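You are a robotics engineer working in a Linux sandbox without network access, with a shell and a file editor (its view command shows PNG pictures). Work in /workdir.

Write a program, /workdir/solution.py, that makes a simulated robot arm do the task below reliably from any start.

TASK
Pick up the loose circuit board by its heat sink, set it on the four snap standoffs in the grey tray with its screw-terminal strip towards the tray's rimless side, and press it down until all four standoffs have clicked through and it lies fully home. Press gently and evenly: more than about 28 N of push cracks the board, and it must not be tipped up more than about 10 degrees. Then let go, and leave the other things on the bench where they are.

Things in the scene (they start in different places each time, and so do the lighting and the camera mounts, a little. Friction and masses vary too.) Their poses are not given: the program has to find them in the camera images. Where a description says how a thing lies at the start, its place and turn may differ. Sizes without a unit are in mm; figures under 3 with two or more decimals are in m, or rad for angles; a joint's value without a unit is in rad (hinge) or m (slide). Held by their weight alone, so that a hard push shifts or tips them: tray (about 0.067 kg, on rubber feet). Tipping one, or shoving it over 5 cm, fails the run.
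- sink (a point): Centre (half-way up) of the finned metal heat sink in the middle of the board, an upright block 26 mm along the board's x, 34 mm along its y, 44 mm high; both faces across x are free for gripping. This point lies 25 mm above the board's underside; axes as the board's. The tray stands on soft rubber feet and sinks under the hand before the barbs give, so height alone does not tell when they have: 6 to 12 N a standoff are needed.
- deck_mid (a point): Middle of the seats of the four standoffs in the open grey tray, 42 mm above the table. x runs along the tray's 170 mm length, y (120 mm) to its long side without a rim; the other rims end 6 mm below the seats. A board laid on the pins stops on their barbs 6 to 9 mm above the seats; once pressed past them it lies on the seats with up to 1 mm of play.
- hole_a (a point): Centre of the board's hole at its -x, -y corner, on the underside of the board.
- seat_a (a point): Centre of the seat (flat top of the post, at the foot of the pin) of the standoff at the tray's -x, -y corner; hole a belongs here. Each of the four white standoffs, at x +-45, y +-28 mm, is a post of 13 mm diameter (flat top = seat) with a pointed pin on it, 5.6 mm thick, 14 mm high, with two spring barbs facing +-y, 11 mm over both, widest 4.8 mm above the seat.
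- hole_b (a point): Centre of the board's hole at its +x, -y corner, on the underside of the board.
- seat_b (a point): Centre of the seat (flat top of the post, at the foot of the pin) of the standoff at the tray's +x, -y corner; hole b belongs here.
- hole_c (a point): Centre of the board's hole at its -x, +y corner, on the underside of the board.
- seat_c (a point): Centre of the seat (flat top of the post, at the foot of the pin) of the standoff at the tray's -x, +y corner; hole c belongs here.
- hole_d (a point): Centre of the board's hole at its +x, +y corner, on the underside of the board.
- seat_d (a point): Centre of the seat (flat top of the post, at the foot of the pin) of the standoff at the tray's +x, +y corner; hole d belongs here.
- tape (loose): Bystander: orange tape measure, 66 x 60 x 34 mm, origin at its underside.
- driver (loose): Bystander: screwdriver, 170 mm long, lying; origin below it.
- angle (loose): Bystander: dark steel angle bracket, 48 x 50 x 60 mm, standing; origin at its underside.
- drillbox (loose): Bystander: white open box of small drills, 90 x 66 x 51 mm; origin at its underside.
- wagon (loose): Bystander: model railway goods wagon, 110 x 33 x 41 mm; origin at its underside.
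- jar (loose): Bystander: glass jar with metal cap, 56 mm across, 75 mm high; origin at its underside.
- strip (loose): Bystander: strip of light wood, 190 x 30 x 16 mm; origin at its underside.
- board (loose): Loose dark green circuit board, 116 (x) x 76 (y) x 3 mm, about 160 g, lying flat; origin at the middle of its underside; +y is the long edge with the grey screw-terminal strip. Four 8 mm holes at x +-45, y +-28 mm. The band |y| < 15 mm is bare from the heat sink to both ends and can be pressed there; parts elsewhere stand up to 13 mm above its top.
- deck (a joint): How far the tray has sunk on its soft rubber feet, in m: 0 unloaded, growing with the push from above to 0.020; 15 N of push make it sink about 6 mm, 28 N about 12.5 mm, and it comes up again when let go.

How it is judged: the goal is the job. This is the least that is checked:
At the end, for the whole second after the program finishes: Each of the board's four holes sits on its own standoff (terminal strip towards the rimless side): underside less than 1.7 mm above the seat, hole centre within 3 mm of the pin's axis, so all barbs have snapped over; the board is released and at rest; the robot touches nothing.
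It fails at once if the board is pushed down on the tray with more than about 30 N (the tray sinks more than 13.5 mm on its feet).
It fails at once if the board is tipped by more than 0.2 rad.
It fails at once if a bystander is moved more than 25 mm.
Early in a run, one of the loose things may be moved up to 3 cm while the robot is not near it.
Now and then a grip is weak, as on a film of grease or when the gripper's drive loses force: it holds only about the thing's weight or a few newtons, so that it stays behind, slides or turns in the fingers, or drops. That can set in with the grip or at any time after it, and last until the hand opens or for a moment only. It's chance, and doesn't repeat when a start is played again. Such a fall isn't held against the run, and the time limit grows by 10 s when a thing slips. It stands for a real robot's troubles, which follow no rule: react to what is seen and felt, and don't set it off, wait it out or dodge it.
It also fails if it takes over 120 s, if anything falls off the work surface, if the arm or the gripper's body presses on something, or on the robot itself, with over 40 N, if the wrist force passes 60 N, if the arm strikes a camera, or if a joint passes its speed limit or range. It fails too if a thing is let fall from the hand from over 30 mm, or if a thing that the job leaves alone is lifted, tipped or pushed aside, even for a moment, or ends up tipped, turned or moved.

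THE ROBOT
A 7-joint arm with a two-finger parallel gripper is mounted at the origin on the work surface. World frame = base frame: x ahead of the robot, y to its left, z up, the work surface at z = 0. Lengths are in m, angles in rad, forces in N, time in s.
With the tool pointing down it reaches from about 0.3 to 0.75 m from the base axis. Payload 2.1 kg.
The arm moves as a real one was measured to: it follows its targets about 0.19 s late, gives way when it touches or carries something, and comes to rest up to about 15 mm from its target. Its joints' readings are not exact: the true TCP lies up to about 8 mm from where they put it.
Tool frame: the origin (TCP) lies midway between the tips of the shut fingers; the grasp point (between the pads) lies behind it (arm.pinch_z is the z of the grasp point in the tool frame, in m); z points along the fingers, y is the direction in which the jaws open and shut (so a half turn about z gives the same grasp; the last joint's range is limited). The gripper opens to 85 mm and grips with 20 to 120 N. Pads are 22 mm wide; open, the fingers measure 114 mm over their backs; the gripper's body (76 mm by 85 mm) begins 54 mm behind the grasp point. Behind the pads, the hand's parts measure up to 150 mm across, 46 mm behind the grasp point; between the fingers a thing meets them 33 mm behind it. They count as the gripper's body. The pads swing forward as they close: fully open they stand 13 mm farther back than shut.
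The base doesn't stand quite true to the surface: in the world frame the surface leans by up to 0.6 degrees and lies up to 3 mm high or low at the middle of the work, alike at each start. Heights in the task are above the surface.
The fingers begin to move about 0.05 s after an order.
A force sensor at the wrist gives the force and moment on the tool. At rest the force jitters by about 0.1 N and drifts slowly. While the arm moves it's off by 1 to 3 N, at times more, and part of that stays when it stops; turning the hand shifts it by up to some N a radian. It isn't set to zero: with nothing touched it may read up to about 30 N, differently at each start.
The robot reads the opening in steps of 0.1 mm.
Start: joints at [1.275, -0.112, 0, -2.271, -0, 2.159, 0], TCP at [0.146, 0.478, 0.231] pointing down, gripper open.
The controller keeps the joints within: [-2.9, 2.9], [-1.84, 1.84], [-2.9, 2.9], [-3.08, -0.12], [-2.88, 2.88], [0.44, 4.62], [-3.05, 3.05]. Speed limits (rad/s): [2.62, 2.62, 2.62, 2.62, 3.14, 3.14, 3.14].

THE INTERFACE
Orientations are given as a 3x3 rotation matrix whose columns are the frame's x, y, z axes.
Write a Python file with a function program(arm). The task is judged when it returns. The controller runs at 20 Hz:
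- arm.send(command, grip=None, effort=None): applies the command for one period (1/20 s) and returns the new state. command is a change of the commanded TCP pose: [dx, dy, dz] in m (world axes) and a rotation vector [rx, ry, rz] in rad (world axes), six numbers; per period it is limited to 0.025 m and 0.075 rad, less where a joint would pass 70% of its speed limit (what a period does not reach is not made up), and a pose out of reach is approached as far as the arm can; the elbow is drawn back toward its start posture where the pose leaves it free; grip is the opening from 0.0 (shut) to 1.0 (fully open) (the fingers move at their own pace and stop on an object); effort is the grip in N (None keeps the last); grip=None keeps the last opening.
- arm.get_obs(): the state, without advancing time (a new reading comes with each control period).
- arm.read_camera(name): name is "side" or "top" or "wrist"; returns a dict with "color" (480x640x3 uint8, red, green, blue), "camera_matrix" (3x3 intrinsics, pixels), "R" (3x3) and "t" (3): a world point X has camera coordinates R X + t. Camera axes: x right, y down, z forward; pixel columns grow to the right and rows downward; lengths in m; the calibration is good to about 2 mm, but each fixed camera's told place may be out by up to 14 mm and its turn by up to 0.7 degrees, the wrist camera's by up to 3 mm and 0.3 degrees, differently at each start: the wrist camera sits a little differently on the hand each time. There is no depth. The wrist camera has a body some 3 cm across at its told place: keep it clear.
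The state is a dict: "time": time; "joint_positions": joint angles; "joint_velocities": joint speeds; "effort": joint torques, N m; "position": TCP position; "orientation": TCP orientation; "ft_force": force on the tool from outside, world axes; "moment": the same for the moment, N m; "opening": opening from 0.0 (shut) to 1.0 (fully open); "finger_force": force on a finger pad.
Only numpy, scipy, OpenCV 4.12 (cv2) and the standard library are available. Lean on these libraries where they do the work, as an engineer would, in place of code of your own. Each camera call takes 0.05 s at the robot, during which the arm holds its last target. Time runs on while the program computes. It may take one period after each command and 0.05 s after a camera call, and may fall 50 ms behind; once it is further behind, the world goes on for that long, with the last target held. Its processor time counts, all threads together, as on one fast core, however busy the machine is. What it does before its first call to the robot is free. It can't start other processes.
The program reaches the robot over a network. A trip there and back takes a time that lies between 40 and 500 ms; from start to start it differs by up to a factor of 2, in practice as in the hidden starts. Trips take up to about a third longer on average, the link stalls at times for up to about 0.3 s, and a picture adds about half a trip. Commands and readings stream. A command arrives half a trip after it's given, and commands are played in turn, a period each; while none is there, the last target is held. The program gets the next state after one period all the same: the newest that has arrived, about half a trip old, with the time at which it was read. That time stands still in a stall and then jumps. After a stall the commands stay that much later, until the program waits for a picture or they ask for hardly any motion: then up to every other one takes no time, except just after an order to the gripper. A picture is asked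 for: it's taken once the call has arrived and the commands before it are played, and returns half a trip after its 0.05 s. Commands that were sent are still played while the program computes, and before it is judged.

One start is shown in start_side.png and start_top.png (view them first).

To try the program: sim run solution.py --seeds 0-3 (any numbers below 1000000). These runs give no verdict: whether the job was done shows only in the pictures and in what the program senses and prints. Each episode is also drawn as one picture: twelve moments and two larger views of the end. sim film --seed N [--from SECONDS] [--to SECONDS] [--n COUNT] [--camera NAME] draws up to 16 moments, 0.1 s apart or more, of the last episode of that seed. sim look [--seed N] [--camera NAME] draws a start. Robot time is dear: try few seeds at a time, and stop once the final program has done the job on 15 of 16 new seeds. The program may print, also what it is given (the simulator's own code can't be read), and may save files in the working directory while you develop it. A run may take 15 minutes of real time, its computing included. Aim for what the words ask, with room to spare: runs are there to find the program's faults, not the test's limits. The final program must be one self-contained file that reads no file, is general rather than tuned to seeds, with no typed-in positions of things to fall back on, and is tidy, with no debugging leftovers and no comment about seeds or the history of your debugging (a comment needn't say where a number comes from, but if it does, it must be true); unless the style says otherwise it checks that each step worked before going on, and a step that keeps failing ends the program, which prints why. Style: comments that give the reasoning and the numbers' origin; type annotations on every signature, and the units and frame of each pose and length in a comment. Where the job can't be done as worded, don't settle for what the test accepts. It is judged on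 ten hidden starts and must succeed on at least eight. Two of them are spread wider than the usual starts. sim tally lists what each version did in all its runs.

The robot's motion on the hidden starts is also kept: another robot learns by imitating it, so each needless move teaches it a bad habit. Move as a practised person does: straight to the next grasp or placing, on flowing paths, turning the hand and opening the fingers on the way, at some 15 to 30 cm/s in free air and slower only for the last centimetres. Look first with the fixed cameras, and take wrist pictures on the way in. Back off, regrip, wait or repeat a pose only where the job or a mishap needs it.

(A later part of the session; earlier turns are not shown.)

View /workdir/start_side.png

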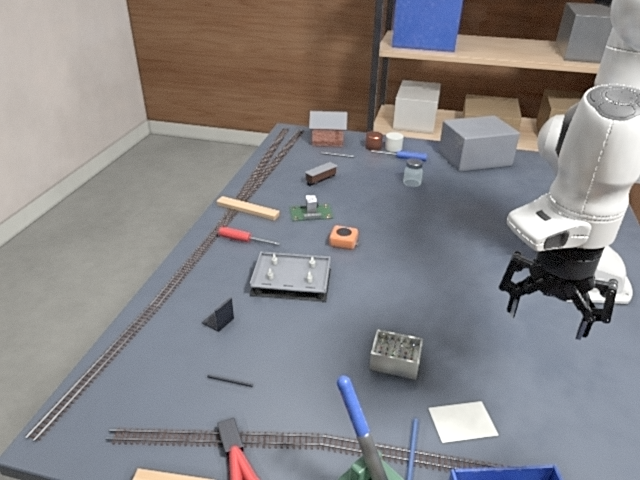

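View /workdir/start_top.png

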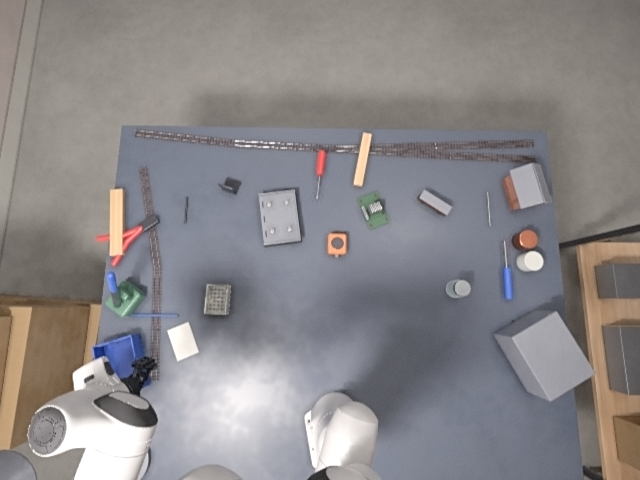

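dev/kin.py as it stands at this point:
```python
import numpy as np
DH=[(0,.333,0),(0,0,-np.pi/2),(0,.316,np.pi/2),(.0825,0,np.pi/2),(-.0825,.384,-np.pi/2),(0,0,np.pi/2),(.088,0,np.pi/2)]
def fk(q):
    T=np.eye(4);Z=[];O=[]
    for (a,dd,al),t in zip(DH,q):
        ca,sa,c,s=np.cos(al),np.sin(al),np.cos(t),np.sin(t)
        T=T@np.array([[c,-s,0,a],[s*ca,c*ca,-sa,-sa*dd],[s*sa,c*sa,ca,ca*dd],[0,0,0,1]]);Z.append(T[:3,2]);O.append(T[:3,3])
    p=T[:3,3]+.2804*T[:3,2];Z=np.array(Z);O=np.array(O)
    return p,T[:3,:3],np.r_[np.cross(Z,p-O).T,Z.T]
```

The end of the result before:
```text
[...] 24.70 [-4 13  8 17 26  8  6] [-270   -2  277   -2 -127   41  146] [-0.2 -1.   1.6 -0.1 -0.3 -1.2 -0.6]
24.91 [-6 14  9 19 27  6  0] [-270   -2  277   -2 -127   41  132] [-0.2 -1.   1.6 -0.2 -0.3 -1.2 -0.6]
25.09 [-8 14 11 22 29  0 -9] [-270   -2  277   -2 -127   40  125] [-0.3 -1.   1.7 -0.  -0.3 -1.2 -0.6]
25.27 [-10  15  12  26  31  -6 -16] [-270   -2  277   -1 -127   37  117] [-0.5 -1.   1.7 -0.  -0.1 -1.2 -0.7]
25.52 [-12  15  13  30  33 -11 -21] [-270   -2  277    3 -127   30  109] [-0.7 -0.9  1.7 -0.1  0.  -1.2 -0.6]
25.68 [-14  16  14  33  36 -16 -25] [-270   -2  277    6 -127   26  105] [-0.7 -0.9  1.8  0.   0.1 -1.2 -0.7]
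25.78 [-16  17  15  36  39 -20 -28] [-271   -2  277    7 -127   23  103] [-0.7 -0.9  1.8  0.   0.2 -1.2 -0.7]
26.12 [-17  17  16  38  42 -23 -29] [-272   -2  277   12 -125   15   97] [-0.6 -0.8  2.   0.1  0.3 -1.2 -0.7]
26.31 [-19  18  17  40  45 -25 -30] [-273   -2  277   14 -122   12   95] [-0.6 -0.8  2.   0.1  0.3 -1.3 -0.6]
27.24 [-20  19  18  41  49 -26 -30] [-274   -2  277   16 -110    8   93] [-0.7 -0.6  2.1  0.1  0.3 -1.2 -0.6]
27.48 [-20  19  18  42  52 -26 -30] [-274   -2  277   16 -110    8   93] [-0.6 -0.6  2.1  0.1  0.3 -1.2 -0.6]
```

```bash
cd /workdir; cat > dev/id2.py <<'E'
import pickle,numpy as np,sys
sys.path.insert(0,'dev');from kin import *
from scipy.spatial.transform import Rotation as Rot
np.set_printoptions(precision=2,suppress=True,linewidth=220)
Q0=np.array([1.275,-.112,0,-2.271,0,2.159,0])
def frames(q):
    T=np.eye(4);out=[]
    for (a,dd,al),t in zip(DH,q):
        ca,sa,c,s=np.cos(al),np.sin(al),np.cos(t),np.sin(t)
        T=T@np.array([[c,-s,0,a],[s*ca,c*ca,-sa,-sa*dd],[s*sa,c*sa,ca,ca*dd],[0,0,0,1]]);out.append(T)
    return out
def greg(q):
    F=frames(q);Y=np.zeros((7,28))
    for k in range(7):
        for j in range(k+1):
            z=F[j][:3,2]
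            Y[j,4*k]=np.cross(z,F[k][:3,3]-F[j][:3,3])[2]
            for a in range(3):Y[j,4*k+1+a]=np.cross(z,F[k][:3,a])[2]
    return Y
def emu(L,k):
    q=Q0.copy();out=[]
    for l in L:
        for it in range(3):
            p,R,J=fk(q);Jp=np.linalg.pinv(J)
            q=q+Jp@np.r_[l['cp']-p,Rot.from_matrix(l['cR']@R.T).as_rotvec()]+(k*(np.eye(7)-Jp@J)@(Q0-q) if it==0 else 0)
        out.append(q)
    return np.array(out)
if __name__=='__main__':
  L=pickle.load(open('data/p2.pkl','rb'))['log'][:525]
  q=np.array([l['joint_positions'] for l in L]);qd=np.array([l['joint_velocities'] for l in L]);tau=np.array([l['effort'] for l in L]);t=np.array([l['time'] for l in L])
  a=t-.05*np.arange(len(t));print(a[::15])
  G=[greg(x) for x in q];JJ=[fk(x) for x in q]
  for k in (.01,.015,.02,.025,.03):
    qc=emu(L,k);print(k,(qc-q)[[80,120,200,300,500]][:,[0,2]].ravel()*1e3)
  for k in (.0175,.02,.0225):
   qc=emu(L,k)
   for dl in (.2,.25,.3,.35,.4,.45):
    T=np.median(a)+.05*np.arange(len(t))+dl
    e=np.array([np.interp(t,T,qc[:,j]) for j in range(7)]).T-q
    A=[];b=[]
    for i in range(70,len(L)):
        p,R,J=JJ[i];Jv=J[:3]+np.cross(J[3:].T,-.1734*R[:,2]).T;Jw=J[3:]
        A.append(np.c_[np.diag(e[i]),Jv.T@Jv@e[i],Jw.T@Jw@e[i],-np.diag(qd[i]),-Jv.T@Jv@qd[i],-Jw.T@Jw@qd[i],G[i]]);b.append(tau[i])
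    A=np.vstack(A);b=np.hstack(b);x=np.linalg.lstsq(A,b,rcond=1e-8)[0];print(k,dl,np.std(A@x-b).round(3),x[:18])
E
python3 dev/id2.py
```

```text
[ 0.   -0.12 -0.14 -0.13 -0.12 -0.1  -0.13 -0.08 -0.11 -0.08 -0.08 -0.08 -0.07 -0.08 -0.13 -0.07 -0.09 -0.15 -0.07 -0.08 -0.1  -0.12 -0.1  -0.11 -0.08 -0.12 -0.07 -0.1  -0.09 -0.09 -0.11 -0.11 -0.09 -0.08 -0.13]
0.01 [ 207.66 -218.14  324.03 -328.59  404.   -389.77  404.34 -407.78  413.47 -420.  ]
0.015 [ 210.   -220.54  326.83 -331.41  405.76 -391.55  405.39 -408.84  413.57 -420.1 ]
0.02 [ 211.72 -222.29  328.61 -333.19  406.47 -392.26  405.86 -409.31  413.57 -420.1 ]
0.025 [ 212.96 -223.56  329.75 -334.34  406.76 -392.56  406.17 -409.63  413.54 -420.07]
0.03 [ 213.84 -224.47  330.52 -335.11  406.89 -392.69  406.44 -409.9   413.52 -420.05]
0.0175 0.2 0.339 [  0.57  34.37  -6.06  18.99  15.16  18.15  -0.16 126.17   4.52 -10.11   1.37 -11.87   0.41  -1.41   3.78  -3.54  31.8   -0.34]
0.0175 0.25 0.323 [  0.61  37.34  -6.28  22.88  15.19  20.52  -0.14 139.29   5.61  -9.93   3.91 -12.35   2.9   -1.75   4.55  -3.4   29.72  -0.05]
0.0175 0.3 0.308 [  0.64  39.45  -6.49  26.4   15.13  22.45  -0.12 151.26   6.71  -9.8    5.45 -12.98   4.67  -2.22   4.83  -3.27  26.41   0.15]
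0.0175 0.35 0.298 [  0.67  40.52  -6.64  28.94  15.    23.71  -0.1  161.17   7.72  -9.72   5.83 -13.71   5.28  -2.78   4.55  -3.15  21.92   0.22]
0.0175 0.4 0.292 [  0.69  40.59  -6.71  30.09  14.82  24.25  -0.09 168.12   8.54  -9.69   5.03 -14.47   4.59  -3.42   3.74  -3.05  16.38   0.12]
0.0175 0.45 0.293 [  0.7   39.86  -6.69  29.88  14.61  24.15  -0.08 171.43   9.12  -9.72   3.2  -15.2    2.81  -4.12   2.53  -2.99  10.08  -0.14]
0.02 0.2 0.339 [  0.57  34.38  -6.02  18.98  15.21  18.13  -0.16 126.39   4.54 -10.11   1.38 -11.83   0.4   -1.4    3.78  -3.54  31.85  -0.33]
0.02 0.25 0.323 [  0.61  37.35  -6.24  22.87  15.24  20.51  -0.14 139.55   5.64  -9.93   3.92 -12.32   2.89  -1.74   4.54  -3.4   29.76  -0.04]
0.02 0.3 0.308 [  0.64  39.45  -6.44  26.39  15.18  22.43  -0.12 151.58   6.74  -9.8    5.46 -12.94   4.67  -2.21   4.83  -3.26  26.45   0.17]
0.02 0.35 0.297 [  0.67  40.51  -6.59  28.93  15.05  23.69  -0.1  161.55   7.76  -9.72   5.84 -13.67   5.28  -2.77   4.55  -3.14  21.95   0.23]
0.02 0.4 0.292 [  0.69  40.57  -6.67  30.09  14.87  24.23  -0.08 168.56   8.59  -9.69   5.03 -14.44   4.59  -3.42   3.74  -3.05  16.41   0.14]
0.02 0.45 0.292 [  0.7   39.83  -6.65  29.89  14.66  24.12  -0.08 171.92   9.17  -9.72   3.21 -15.17   2.81  -4.12   2.52  -2.99  10.1   -0.12]
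0.0225 0.2 0.339 [  0.57  34.38  -5.98  18.97  15.25  18.12  -0.16 126.59   4.56 -10.11   1.38 -11.79   0.39  -1.39   3.77  -3.54  31.89  -0.32]
0.0225 0.25 0.322 [  0.61  37.35  -6.2   22.86  15.29  20.49  -0.14 139.79   5.66  -9.94   3.92 -12.28   2.89  -1.73   4.54  -3.4   29.81  -0.03]
0.0225 0.3 0.308 [  0.64  39.44  -6.4   26.38  15.23  22.42  -0.12 151.87   6.77  -9.8    5.47 -12.91   4.66  -2.2    4.82  -3.26  26.5    0.18]
0.0225 0.35 0.297 [  0.67  40.5   -6.55  28.93  15.09  23.68  -0.1  161.9    7.8   -9.72   5.85 -13.64   5.28  -2.77   4.54  -3.14  22.     0.25]
0.0225 0.4 0.292 [  0.69  40.55  -6.63  30.09  14.91  24.21  -0.08 168.97   8.63  -9.69   5.04 -14.41   4.59  -3.41   3.73  -3.04  16.45   0.15]
0.0225 0.45 0.292 [  0.7   39.81  -6.61  29.88  14.71  24.1   -0.08 172.39   9.22  -9.72   3.22 -15.14   2.81  -4.11   2.52  -2.98  10.13  -0.11]
```

```bash
cd /workdir; sed -i 's/k\*(np.eye(7)-Jp@J)@(Q0-q)/k*(np.eye(7)-Jp@J)@(W*(Q0-q))/; s/^def emu(L,k):/def emu(L,k,W=np.array([0,0,1,0,0,0,0])):/' dev/id2.py
python3 - <<'E'
import sys;sys.path.insert(0,'dev')
from id2 import *
L=pickle.load(open('data/p2.pkl','rb'))['log'];q=np.array([l['joint_positions'] for l in L])
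I=list(range(20,400,20))+list(range(600,900,25))
print(q[I,2])
for W in ([0,0,1,0,0,0,0],[0,1,1,1,1,1,0]):
  for k in (.02,.03,.04,.05):
    print(W,k,(emu(L,k,np.array(W))[np.array(I)-9,2]-q[I,2]))
E
```

```text
[-0.04 -0.25 -0.28 -0.2  -0.14 -0.1  -0.07 -0.04 -0.04 -0.04 -0.02 -0.02 -0.02 -0.02  0.    0.01 -0.   -0.01 -0.01 -0.   -0.   -0.   -0.08 -0.24 -0.16 -0.11 -0.07 -0.05 -0.02  0.01  0.04]
[0, 0, 1, 0, 0, 0, 0] 0.02 [-0.02 -0.04 -0.04 -0.08 -0.09 -0.1  -0.09 -0.09 -0.08 -0.07 -0.06 -0.05 -0.04 -0.03 -0.02 -0.05 -0.05 -0.02 -0.01  0.01  0.   -0.   -0.03 -0.04 -0.05 -0.06 -0.06 -0.06 -0.04 -0.03 -0.01]
[0, 0, 1, 0, 0, 0, 0] 0.03 [-0.02 -0.02 -0.01 -0.03 -0.04 -0.04 -0.03 -0.03 -0.02 -0.02 -0.02 -0.01 -0.    0.    0.01 -0.03 -0.02  0.    0.01  0.01  0.   -0.   -0.02 -0.02 -0.01 -0.01 -0.01 -0.01 -0.    0.01  0.01]
[0, 0, 1, 0, 0, 0, 0] 0.04 [-0.01 -0.01  0.02  0.01  0.01  0.01  0.01  0.    0.01  0.01  0.    0.01  0.01  0.01  0.01 -0.02 -0.02  0.01  0.01  0.01  0.   -0.   -0.02  0.    0.03  0.02  0.02  0.02  0.02  0.02  0.01]
[0, 0, 1, 0, 0, 0, 0] 0.05 [-0.01  0.    0.05  0.04  0.04  0.03  0.03  0.02  0.02  0.02  0.01  0.02  0.02  0.02  0.02 -0.02 -0.02  0.01  0.01  0.    0.   -0.   -0.02  0.02  0.05  0.05  0.04  0.03  0.03  0.02  0.01]
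[0, 1, 1, 1, 1, 1, 0] 0.02 [-0.02 -0.04 -0.03 -0.05 -0.06 -0.06 -0.05 -0.05 -0.04 -0.03 -0.03 -0.02 -0.01 -0.01  0.   -0.03 -0.03 -0.    0.01  0.01  0.01  0.01 -0.02 -0.03 -0.04 -0.05 -0.05 -0.04 -0.03 -0.02 -0.01]
[0, 1, 1, 1, 1, 1, 0] 0.03 [-0.02 -0.02  0.01  0.    0.    0.    0.    0.    0.    0.01  0.    0.01  0.01  0.01  0.02 -0.01 -0.02  0.01  0.01  0.02  0.01  0.01 -0.01 -0.01  0.   -0.    0.    0.    0.01  0.01  0.01]
[0, 1, 1, 1, 1, 1, 0] 0.04 [-0.01 -0.01  0.04  0.04  0.04  0.04  0.03  0.03  0.02  0.02  0.02  0.02  0.02  0.02  0.02 -0.01 -0.02  0.01  0.01  0.02  0.02  0.01 -0.01  0.01  0.03  0.03  0.03  0.02  0.03  0.02  0.01]
[0, 1, 1, 1, 1, 1, 0] 0.05 [-0.01  0.01  0.07  0.08  0.07  0.06  0.05  0.04  0.03  0.03  0.02  0.02  0.02  0.02  0.02 -0.01 -0.02  0.01  0.01  0.02  0.02  0.01 -0.01  0.03  0.06  0.05  0.05  0.04  0.03  0.02  0.01]
```

```bash
cd /workdir; cat > dev/id3.py <<'E'
import sys;sys.path.insert(0,'dev')
from id2 import *
L=pickle.load(open('data/p2.pkl','rb'))['log'][:525]
q=np.array([l['joint_positions'] for l in L]);qd=np.array([l['joint_velocities'] for l in L]);tau=np.array([l['effort'] for l in L]);t=np.array([l['time'] for l in L])
G=[greg(x) for x in q];JJ=[fk(x) for x in q]
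for W,k in (([0,0,1,0,0,0,0],.035),([0,0,1,0,0,0,0],.04),([0,1,1,1,1,1,0],.025),([0,1,1,1,1,1,0],.03),([0,0,1,0,1,0,0],.03)):
   qc=emu(L,k,np.array(W))
   for dl in (.3,.35,.4,.45):
    T=-.1+.05*np.arange(len(t))+dl
    e=np.array([np.interp(t,T,qc[:,j]) for j in range(7)]).T-q
    A=[];b=[]
    for i in range(130,len(L)):
        p,R,J=JJ[i];Jv=J[:3]+np.cross(J[3:].T,-.1734*R[:,2]).T;Jw=J[3:]
        A.append(np.c_[np.diag(e[i]),Jv.T@Jv@e[i],Jw.T@Jw@e[i],-np.diag(qd[i]),-Jv.T@Jv@qd[i],-Jw.T@Jw@qd[i],G[i]]);b.append(tau[i])
    A=np.vstack(A);b=np.hstack(b);x=np.linalg.lstsq(A,b,rcond=1e-8)[0];print(k,dl,np.std(A@x-b).round(3),x[:18])
E
python3 dev/id3.py
```

```text
0.035 0.3 0.215 [ 14.19  38.44  30.81  20.46  42.48  24.67   7.43 276.31   7.76  -4.99   5.15   1.86   4.15   8.47   4.21   0.22  49.14   2.13]
0.035 0.35 0.183 [ 14.66  37.08  32.47  22.52  42.37  25.36   7.89 321.27  10.36  -5.23   5.61   0.93   5.54   6.87   3.64   0.43  47.08   2.68]
0.035 0.4 0.162 [ 14.98  34.82  33.83  24.    41.53  25.24   8.18 355.02  12.64  -5.79   4.85  -0.64   5.96   4.81   2.6    0.46  39.68   2.86]
0.035 0.45 0.159 [ 15.14  32.29  34.91  24.72  40.26  24.59   8.31 371.91  14.18  -6.65   3.01  -2.64   5.28   2.52   1.3    0.31  27.49   2.58]
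0.04 0.3 0.202 [ 13.27  40.22  38.25  20.4   41.    25.08   8.44 265.98   6.74  -2.4    6.88   5.81   4.55   7.89   4.28   0.59  42.44   1.8 ]
0.04 0.35 0.17 [ 13.81  39.14  40.17  22.49  40.5   25.85   8.92 307.34   9.18  -2.44   7.31   4.92   5.91   6.18   3.73   0.76  39.85   2.33]
0.04 0.4 0.148 [ 14.06  37.13  41.79  23.96  39.46  25.84   9.21 337.8   11.28  -2.91   6.47   3.36   6.28   4.14   2.73   0.74  32.36   2.5 ]
0.04 0.45 0.145 [ 14.12  34.82  43.14  24.62  38.17  25.3    9.34 352.01  12.63  -3.71   4.53   1.33   5.52   1.94   1.44   0.53  20.51   2.22]
0.025 0.3 0.223 [ 11.97  37.99  32.38  20.58  42.11  24.32   6.41 282.94   8.58  -7.28   4.95   2.87   4.4    8.72   4.    -0.21  50.37   2.57]
0.025 0.35 0.192 [ 12.16  36.49  34.13  22.61  42.41  24.98   6.91 329.21  11.2   -7.67   5.34   1.68   5.76   7.36   3.42   0.06  48.67   3.11]
0.025 0.4 0.171 [ 12.23  34.05  35.54  24.04  41.87  24.86   7.27 364.41  13.47  -8.32   4.52  -0.2    6.14   5.46   2.4    0.17  41.6    3.24]
0.025 0.45 0.167 [ 12.17  31.36  36.64  24.71  40.78  24.21   7.49 382.66  14.98  -9.21   2.64  -2.57   5.41   3.23   1.13   0.09  29.62   2.91]
0.03 0.3 0.199 [ 15.45  41.28  44.22  20.68  41.05  25.07   8.25 256.1    6.57  -1.58   7.32   9.52   4.77   8.49   4.24   0.51  38.74   1.8 ]
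0.03 0.35 0.165 [ 15.46  40.15  46.31  22.69  40.74  25.91   8.81 297.34   8.9   -2.16   7.58   8.23   6.01   6.92   3.73   0.72  36.99   2.29]
0.03 0.4 0.143 [ 14.99  38.06  48.08  24.04  39.86  25.98   9.2  328.3   10.88  -3.19   6.57   6.19   6.25   4.97   2.75   0.74  30.54   2.43]
0.03 0.45 0.139 [ 14.25  35.65  49.58  24.55  38.68  25.53   9.4  343.58  12.1   -4.5    4.47   3.62   5.38   2.82   1.49   0.55  19.82   2.13]
0.03 0.3 0.205 [ 16.69  40.54  41.49  20.67  41.86  24.91   7.72 260.71   7.03  -2.73   6.54   8.02   4.56   8.93   4.22   0.31  41.82   1.95]
0.03 0.35 0.171 [ 16.69  39.31  43.62  22.65  41.78  25.73   8.3  303.59   9.41  -3.39   6.85   6.72   5.81   7.44   3.7    0.55  40.28   2.45]
0.03 0.4 0.149 [ 16.3   37.15  45.46  23.99  41.03  25.76   8.7  335.91  11.44  -4.43   5.9    4.68   6.08   5.51   2.71   0.6   33.78   2.58]
0.03 0.45 0.145 [ 15.65  34.68  47.02  24.52  39.89  25.27   8.93 352.15  12.72  -5.73   3.87   2.09   5.24   3.32   1.44   0.45  22.8    2.28]
```

```bash
cd /workdir; cat > dev/id4.py <<'E'
import sys;sys.path.insert(0,'dev')
from id2 import *
from scipy.optimize import least_squares
KQ=np.array([40,30,50,25,35,25,10.]);DQ=np.array([4,6,5,5,3,2,1.])
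def KD(q):
    p,R,J=fk(q);Jv=J[:3]+np.cross(J[3:].T,-.1734*R[:,2]).T;Jw=J[3:]
    return np.diag(KQ)+400*Jv.T@Jv+15*Jw.T@Jw,np.diag(DQ)+37*Jv.T@Jv+2*Jw.T@Jw
def simu(qc,q,f,b,n=2,dl=0):
    out=[];qd=np.zeros(7);tf=np.zeros(7)
    for i in range(len(qc)):
        K,D=KD(q);Di=np.linalg.inv(D)
        for s in range(n):
            t=K@(qc[i]-q)+b
            for it in range(6):
                for j in range(7): tf[j]=np.clip(tf[j]+(Di[j]@(t-tf))/Di[j,j],-f[j],f[j])
            q=q+Di@(t-tf)*.05/n
        out.append(q)
    return np.array(out)
if __name__=='__main__':
    L=pickle.load(open('data/p2.pkl','rb'))['log'][:525]
    q=np.array([l['joint_positions'] for l in L]);t=np.array([l['time'] for l in L])
    qc=emu(L,.03,np.array([0,1,1,1,1,1,0]))
    P=[fk(x) for x in q]
    def res(x):
        s=simu(qc,Q0,x[:7],x[7:14]);T=-.1+.05*np.arange(1,len(t)+1)+x[14]
        s=np.array([np.interp(t,T,s[:,j]) for j in range(7)]).T
        return np.array([(P[i][2]@(s[i]-q[i]))*[1e3,1e3,1e3,200,200,200] for i in range(70,len(t))])
    r=least_squares(lambda x:res(x).ravel(),np.r_[.6,1.1,.6,.75,.9,.75,.33,np.zeros(7),.4],diff_step=None,x_scale=.1,max_nfev=10)
    print(r.x,res(r.x).std(0))
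E
time python3 dev/id4.py
```

```text
[ 0.77  1.05  0.94  0.65  0.88  0.71  0.34 -0.31  0.87  0.74 -0.51 -0.39 -0.08  0.1   0.44] [0.24 0.23 0.34 0.13 0.13 0.29]

real	0m26.518s
user	0m28.909s
sys	0m0.060s
```

```bash
cd /workdir; cat > dev/part_vision.py <<'E'
from __future__ import annotations

from collections import deque
from dataclasses import dataclass
from typing import Any, Callable, Sequence

import cv2
import numpy as np
from scipy.spatial.transform import Rotation

Array = np.ndarray
Picture = dict[str, Any]  # what arm.read_camera returns

cv2.setNumThreads(1)  # the processor time of all threads counts


class Failure(Exception):
    """A step kept failing; the message says why."""


# ---------------------------------------------------------------- geometry

# Sizes from the task description (m), in the board's and the tray's own frames. The
# board's origin is the middle of its underside, the tray's the middle of the seats,
# so the job is done when the two frames coincide.
HOLES = np.array([[x, y, 0.0] for y in (-0.028, 0.028) for x in (-0.045, 0.045)])
HOLE_X = 0.045
BOARD_HALF = (0.058, 0.038)
BOARD_TOP = 0.003
SINK_WIDTH, SINK_HALF_Y, SINK_TOP = 0.026, 0.017, 0.047
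TRAY_HALF = (0.085, 0.060)
SEAT_HEIGHT = 0.042  # above the table
RIM_Z = -0.006
PIN_HEIGHT = 0.014
POST_RADIUS = 0.0065
# Sizes measured in wrist pictures (m, same frames).
FLOOR_Z = -0.018  # top of the tray's floor
SLOT_XS, SLOT_Y, SLOT_HALF = (-0.05, 0.0, 0.05), 0.050, (0.011, 0.002)  # by the rimless side
RING_RADIUS = 0.0058  # outer edge of the copper round each hole
STRIP_Y, STRIP_TOP = 0.031, 0.013  # middle line of the terminal strip's top


def pose(position: Sequence[float] = (0, 0, 0), turn: Sequence[float] = (0, 0, 0)) -> Array:
    """4x4 pose from a position (m) and a rotation vector (rad), both in the parent frame."""
    result = np.eye(4)
    result[:3, :3] = Rotation.from_rotvec(turn).as_matrix()
    result[:3, 3] = position
    return result


def moved(start: Array, step: Array) -> Array:
    """The pose shifted by step[:3] (m) and turned about its origin by step[3:] (rad), parent axes."""
    result = pose(start[:3, 3] + step[:3], step[3:])
    result[:3, :3] = result[:3, :3] @ start[:3, :3]
    return result


def difference(goal: Array, start: Array) -> Array:
    """The step (m, rad; parent axes) for which moved(start, step) is the goal."""
    turn = Rotation.from_matrix(goal[:3, :3] @ start[:3, :3].T).as_rotvec()
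    return np.r_[goal[:3, 3] - start[:3, 3], turn]


def place(frame: Array, points: Array) -> Array:
    """Points (m) given in a frame, expressed in that frame's parent."""
    return points @ frame[:3, :3].T + frame[:3, 3]


def yaw_of(frame: Array) -> float:
    """Heading (rad) of a frame's x axis about the parent's z."""
    return float(np.arctan2(frame[1, 0], frame[0, 0]))


def box(half_x: float, half_y: float, low: float, high: float) -> Array:
    """Corners (m) of a box centred on its frame's z axis."""
    return np.array([[x, y, z] for x in (-half_x, half_x) for y in (-half_y, half_y)
                     for z in (low, high)])


HALF_TURN = pose(turn=(0, 0, np.pi))


# ------------------------------------------------------------------ vision
# A thing is a list of edge points, rows of (x, y, z in m; nx, ny) in its own frame. The
# unit normal points from the side that is brighter in the thing's feature image to the darker.

def rectangle(centre: Sequence[float], half: Sequence[float], spacing: float) -> Array:
    """Edge points round a level rectangle (m), normals outward; the blurred corners are left out."""
    rows = []
    for axis in (0, 1):
        count = max(1, round(2 * half[1 - axis] / spacing))
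        for sign in (-1, 1):
            side = np.tile([*centre, 0.0, 0.0], (count, 1))
            side[:, axis] += sign * half[axis]
            side[:, 1 - axis] += half[1 - axis] * ((2 * np.arange(count) + 1) / count - 1)
            side[:, 3 + axis] = sign
            rows.append(side)
    return np.vstack(rows)


def circles(radius: float, z: float, count: int) -> Array:
    """Edge points of a circle (m) round each of the four holes or standoffs, normals outward."""
    angles = np.linspace(0, 2 * np.pi, count, endpoint=False)
    out = np.c_[np.cos(angles), np.sin(angles)]
    return np.vstack([np.c_[hole[:2] + radius * out, np.full(count, z), out] for hole in HOLES])


def tray_outline() -> Array:
    """The rims' outer top edges and, on the rimless +y side, the floor's edge (tray frame)."""
    edges = rectangle((0, 0, RIM_Z), TRAY_HALF, 0.003)
    edges[edges[:, 4] > 0, 2] = FLOOR_Z
    return edges


INWARD = np.array([1, 1, 1, -1, -1])
BOARD_EDGES = np.vstack([rectangle((0, 0, BOARD_TOP), BOARD_HALF, 0.003),
                         circles(RING_RADIUS, BOARD_TOP, 24) * INWARD])
SLOT_EDGES = np.vstack([rectangle((x, SLOT_Y, FLOOR_Z), SLOT_HALF, 0.002) for x in SLOT_XS]) * INWARD
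TRAY_EDGES = np.vstack([tray_outline(), SLOT_EDGES])
POST_EDGES = circles(POST_RADIUS, 0.0, 24)


def project(picture: Picture, points: Array) -> Array:
    """Pixels (column, row) of world points (m)."""
    rays = (points @ picture["R"].T + picture["t"]) @ picture["camera_matrix"].T
    return rays[..., :2] / rays[..., 2:]


def camera_pose(picture: Picture) -> Array:
    """The camera's pose (world, m) when the picture was taken."""
    result = np.eye(4)
    result[:3, :3] = picture["R"].T
    result[:3, 3] = -picture["R"].T @ picture["t"]
    return result


def sample(image: Array, pixels: Array) -> Array:
    """Interpolated values at an (n, m, 2) array of pixels; 0 outside the image."""
    return cv2.remap(image, pixels.astype(np.float32), None, cv2.INTER_LINEAR)


def greenness(picture: Picture) -> Array:
    """How green each pixel is for its brightness: some 50 on the board, in shadow too, 0 on grey."""
    red, green, blue = cv2.split(picture["color"].astype(np.float32))
    return np.clip(250 * (green - np.maximum(red, blue)) / (green + 20), 0, 60)


def brightness(picture: Picture) -> Array:
    """The green channel, in which the grey tray stands out best from the blue-grey table."""
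    return picture["color"][..., 1].astype(np.float32)


def free_view(picture: Picture, solids: Sequence[Array]) -> Array:
    """Image that is 1 except behind the given convex solids (corner points, world, m)."""
    mask = np.ones(picture["color"].shape[:2], np.float32)
    for corners in solids:
        cv2.fillConvexPoly(mask, cv2.convexHull(project(picture, corners).astype(np.int32)), 0)
    return mask


def search(picture: Picture, image: Array, free: Array, edges: Array, guesses: Sequence[Array],
           reach: Sequence[float], cell: float) -> tuple[Array, float]:
    """Slide the edges in their own plane round each guess; return the best pose and its score.

    Poses are in the world (m). reach is how far to slide along world x and y, and cell the
    step (m). The image is resampled onto the thing's plane, so that one correlation tries
    every shift. The score is the mean agreement of the image's gradient, from -1 to 1.
    """
    eye = camera_pose(picture)[:3, 3]
    margin = int(0.115 / cell)  # the tray's half diagonal, 0.104 m, and some parallax
    half = (np.array(reach) / cell).astype(int) + margin
    level = np.median(edges[:, 2])
    best, plane, fields = (guesses[0], -1.0), None, None
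    for guess in guesses:
        centre = guess[:3, 3] + [0, 0, level]
        if plane is None or not np.allclose(centre, plane):
            plane = centre
            grid = np.c_[[cell, 0, 0], [0, cell, 0], centre - np.r_[half * cell, 0]]
            to_pixels = picture["camera_matrix"] @ (picture["R"] @ grid + np.outer(picture["t"], [0, 0, 1]))
            pixels_per_cell = picture["camera_matrix"][0, 0] * cell / np.linalg.norm(eye - centre)
            smooth = cv2.GaussianBlur(image, (0, 0), 0.6 * pixels_per_cell)
            flat, seen = (cv2.warpPerspective(layer, to_pixels, tuple(2 * half + 1),
                                              flags=cv2.WARP_INVERSE_MAP | cv2.INTER_LINEAR)
                          for layer in (smooth, free))
            slopes = np.dstack([cv2.Sobel(flat, cv2.CV_32F, *axis, scale=1 / 8) for axis in ((1, 0), (0, 1))])
            # Saturating the slope keeps one strong foreign edge from outvoting a whole outline.
            weight = cv2.erode(seen, np.ones((3, 3))) / (np.linalg.norm(slopes, axis=2) + 4)
            fields = slopes * weight[..., None]
        points = place(guess, edges[:, :3])
        points = eye + (points - eye) * (centre[2] - eye[2]) / (points[:, 2:] - eye[2])
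        cells = np.clip(np.rint((points - centre)[:, :2] / cell).astype(int) + margin, 0, 2 * margin)
        template = np.zeros((2 * margin + 1, 2 * margin + 1, 2), np.float32)
        np.add.at(template, (cells[:, 1], cells[:, 0]), -edges[:, 3:] @ guess[:2, :2].T / len(edges))
        _, score, _, where = cv2.minMaxLoc(cv2.matchTemplate(fields, template, cv2.TM_CCORR))
        if score > best[1]:
            best = pose(np.r_[(np.array(where) + margin - half) * cell, 0]) @ guess, score
    return best


def refine(picture: Picture, image: Array, free: Array, edges: Array, start: Array,
           tilt_sigma: float) -> tuple[Array, float]:
    """Fit all six coordinates of a pose (world, m) to the edges seen in the picture.

    Each point looks along its normal for the nearest strong edge, over a range that shrinks
    from round to round. The tilt is held near the start's, within tilt_sigma (rad). Also
    returns the share of the visible points that end within 1.5 px of an edge.
    """
    image = cv2.GaussianBlur(image, (0, 0), 0.8)
    prior = 1 / np.array([0.05, 0.05, 0.05, tilt_sigma, tilt_sigma, 0.5])
    current, share = start, 0.0
    for radius in (12, 8, 5, 4, 3, 3):  # px
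        points = place(current, edges[:, :3])
        pixels = project(picture, points)
        along = np.c_[-edges[:, 4], edges[:, 3]] @ current[:3, :2].T
        tangent = project(picture, points + 1e-4 * along) - pixels
        # Seen from above, the outward normal is the tangent turned a quarter in the image.
        normal = np.c_[-tangent[:, 1], tangent[:, 0]] / np.linalg.norm(tangent, axis=1, keepdims=True)
        offsets = np.arange(-radius - 2, radius + 3)
        probes = pixels[:, None] + offsets[:, None] * normal[:, None]
        visible = sample(free, probes).min(axis=1) > 0.99
        values = sample(image, probes)
        fall = values[:, :-2] - values[:, 2:]
        peak = 1 + np.argmax(fall[:, 1:-1] * np.exp(-0.5 * (offsets[2:-2] / radius) ** 2), axis=1)
        before, top, after = (fall[np.arange(len(edges)), peak + shift] for shift in (-1, 0, 1))
        miss = offsets[peak + 1] + np.clip(0.5 * (after - before) / np.maximum(2 * top - before - after, 1e-3), -1, 1)
        found = visible & (top > 6)  # grey levels over 2 px, above the sensor's noise
        if found.sum() < 30:
            return start, 0.0
        share = float(np.mean((found & (np.abs(miss) < 1.5))[visible]))
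        slope = np.column_stack([
            np.sum((project(picture, place(moved(current, 1e-5 * axis), edges[:, :3])) - pixels) * normal, axis=1)
            for axis in np.eye(6)]) / 1e-5
        step = np.zeros(6)
        for _ in range(5):  # reweighted least squares (Cauchy), against stray edges
            weight = found / np.sqrt(1 + ((miss - slope @ step) / (radius / 4)) ** 2)
            # Neighbouring points share their errors, so each counts as a 3 px measurement.
            step = np.linalg.lstsq(np.vstack([slope * weight[:, None] / 3, np.diag(prior)]),
                                   np.r_[miss * weight / 3, prior * difference(start, current)], rcond=None)[0]
        current = moved(current, step)
    return current, share


def turned(guess: Array, yaws: Sequence[float], rises: Sequence[float] = (0.0,)) -> list[Array]:
    """The pose (world) at each extra height (m) and extra yaw (rad)."""
    return [moved(guess, np.array([0, 0, rise, 0, 0, yaw])) for rise in rises for yaw in yaws]


def strip_side(picture: Picture, board: Array) -> Array:
    """The board's pose (world, m), turned by half if need be so that +y is the terminal strip.

    The strip is light grey; the other long edge has green board and black parts, both low
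    in blue. Only the strip's ends are sampled, as the heat sink may hide its middle.
    """
    xs = np.r_[-0.023:-0.016:8j, 0.016:0.023:8j]
    spots = np.array([[x, STRIP_Y + dy, STRIP_TOP] for x in xs for dy in (-0.002, 0, 0.002)])
    blue = picture["color"][..., 2].astype(np.float32)
    return max((board, board @ HALF_TURN),
               key=lambda option: np.median(sample(blue, project(picture, place(option, spots))[None])))
E
cat > dev/tv.py <<'E'
import sys,pickle,time;sys.path.insert(0,'dev')
from part_vision import *
np.set_printoptions(precision=2,suppress=True,linewidth=200)
def draw(c,items,sc=2):
    im=cv2.resize(c['color'],None,fx=sc,fy=sc,interpolation=cv2.INTER_CUBIC)
    for pts,col in items:
        for u in project(c,pts): cv2.circle(im,tuple(np.rint(((u+.5)*sc-.5)*8).astype(int)),8,col,-1,shift=3)
    return im
def show(T): return np.r_[T[:3,3]*1e3,T[2,:2]*1e3,yaw_of(T)*1e3]
if __name__=='__main__':
  P1=pickle.load(open('data/p1.pkl','rb'))['pics'];P2=pickle.load(open('data/p2.pkl','rb'))['pics']
  ims=[]
  for c in P1[5:9]+P2[4:9]:
    t=time.process_time();free=free_view(c,[])
    g=pose((.52,-.11,.042),(0,0,.02))
    T,s=search(c,brightness(c),free,TRAY_EDGES,turned(g,np.arange(-.12,.13,.03)),(.04,.04),.0015)
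    T2,sh=refine(c,brightness(c),free,TRAY_EDGES,T,.01)
    print(show(T),round(s,2),show(T2),round(sh,2),round(time.process_time()-t,3))
    ims.append(draw(c,[(place(T2,TRAY_EDGES[:,:3]),(255,0,0)),(place(T2,HOLES+[0,0,.014]),(0,0,255)),(place(T2,POST_EDGES[:,:3]),(0,255,0))])[120:860,200:1200])
  cv2.imwrite('m.png',np.vstack([np.hstack(ims[1:3]),np.hstack([ims[3],ims[8]])])[...,::-1])
  for c in P1[:4]+P2[:3]:
    t=time.process_time();free=free_view(c,[])
    g=pose((.52,.19,0),(0,0,1.5))
    T,s=search(c,greenness(c),free,BOARD_EDGES,turned(g,np.arange(-.2,.21,.05)),(.04,.04),.002)
    T2,sh=refine(c,greenness(c),free,BOARD_EDGES,T,.2);T2=strip_side(c,T2)
    print(show(T),round(s,2),show(T2),round(sh,2),round(time.process_time()-t,3))
E
python3 dev/tv.py
```

View /workdir/m.png

```text
[ 500.5 -131.    42.     0.     0.    50. ] 0.46 [ 505.05 -129.06   48.08    4.62   -2.64   63.47] 0.96 0.036
[ 509.5 -128.    42.     0.     0.    80. ] 0.39 [ 509.43 -128.96   38.26   -0.28   -2.16   72.7 ] 0.43 0.034
[ 509.5 -126.5   42.     0.     0.    80. ] 0.53 [ 504.02 -127.54   49.3     2.51   -1.35   66.67] 0.99 0.035
[ 497.5 -125.    42.     0.     0.   110. ] 0.38 [ 502.7  -128.65   49.28    6.41    9.87   71.98] 0.86 0.035
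[ 502.  -129.5   42.     0.     0.    50. ] 0.43 [ 505.37 -128.9    47.61   -0.75    0.13   67.17] 0.58 0.035
[ 509.5 -128.    42.     0.     0.    80. ] 0.53 [ 505.23 -128.32   48.16   -0.32   -6.39   67.44] 0.82 0.034
[ 509.5 -128.    42.     0.     0.    80. ] 0.6 [ 509.5  -128.83   39.11    0.73   -7.51   68.04] 0.54 0.034
[ 508.  -120.5   42.     0.     0.    80. ] 0.34 [ 509.57 -120.75   39.05    1.04   -3.53   68.07] 0.47 0.034
[ 506.5 -126.5   42.     0.     0.    80. ] 0.37 [ 506.05 -126.79   39.73    0.19    6.6    72.32] 0.55 0.035
[ 522.  186.    0.    0.    0. 1450.] 0.64 [ 521.87  185.34    2.93    2.44  -13.5  1463.18] 0.58 0.034
[ 522.  186.    0.    0.    0. 1450.] 0.65 [ 521.9   185.19    3.01    5.05  -10.74 1463.07] 0.56 0.028
[ 532.  200.    0.    0.    0. 1450.] 0.6 [ 530.28  199.22    3.78    1.62  -21.6  1465.41] 0.62 0.027
[ 532.  200.    0.    0.    0. 1450.] 0.59 [ 530.01  199.37    3.9    -2.4   -22.43 1464.13] 0.6 0.027
[ 522.  186.    0.    0.    0. 1450.] 0.58 [ 520.13  186.7     3.82    0.75  -21.02 1464.07] 0.61 0.028
[ 520.  188.    0.    0.    0. 1450.] 0.5 [ 519.45  188.22    3.96   -3.01  -21.81 1473.84] 0.5 0.026
[ 522.  204.    0.    0.    0. 1500.] 0.52 [ 520.44  202.61    3.9    13.16  -13.29 1509.92] 0.54 0.026
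```

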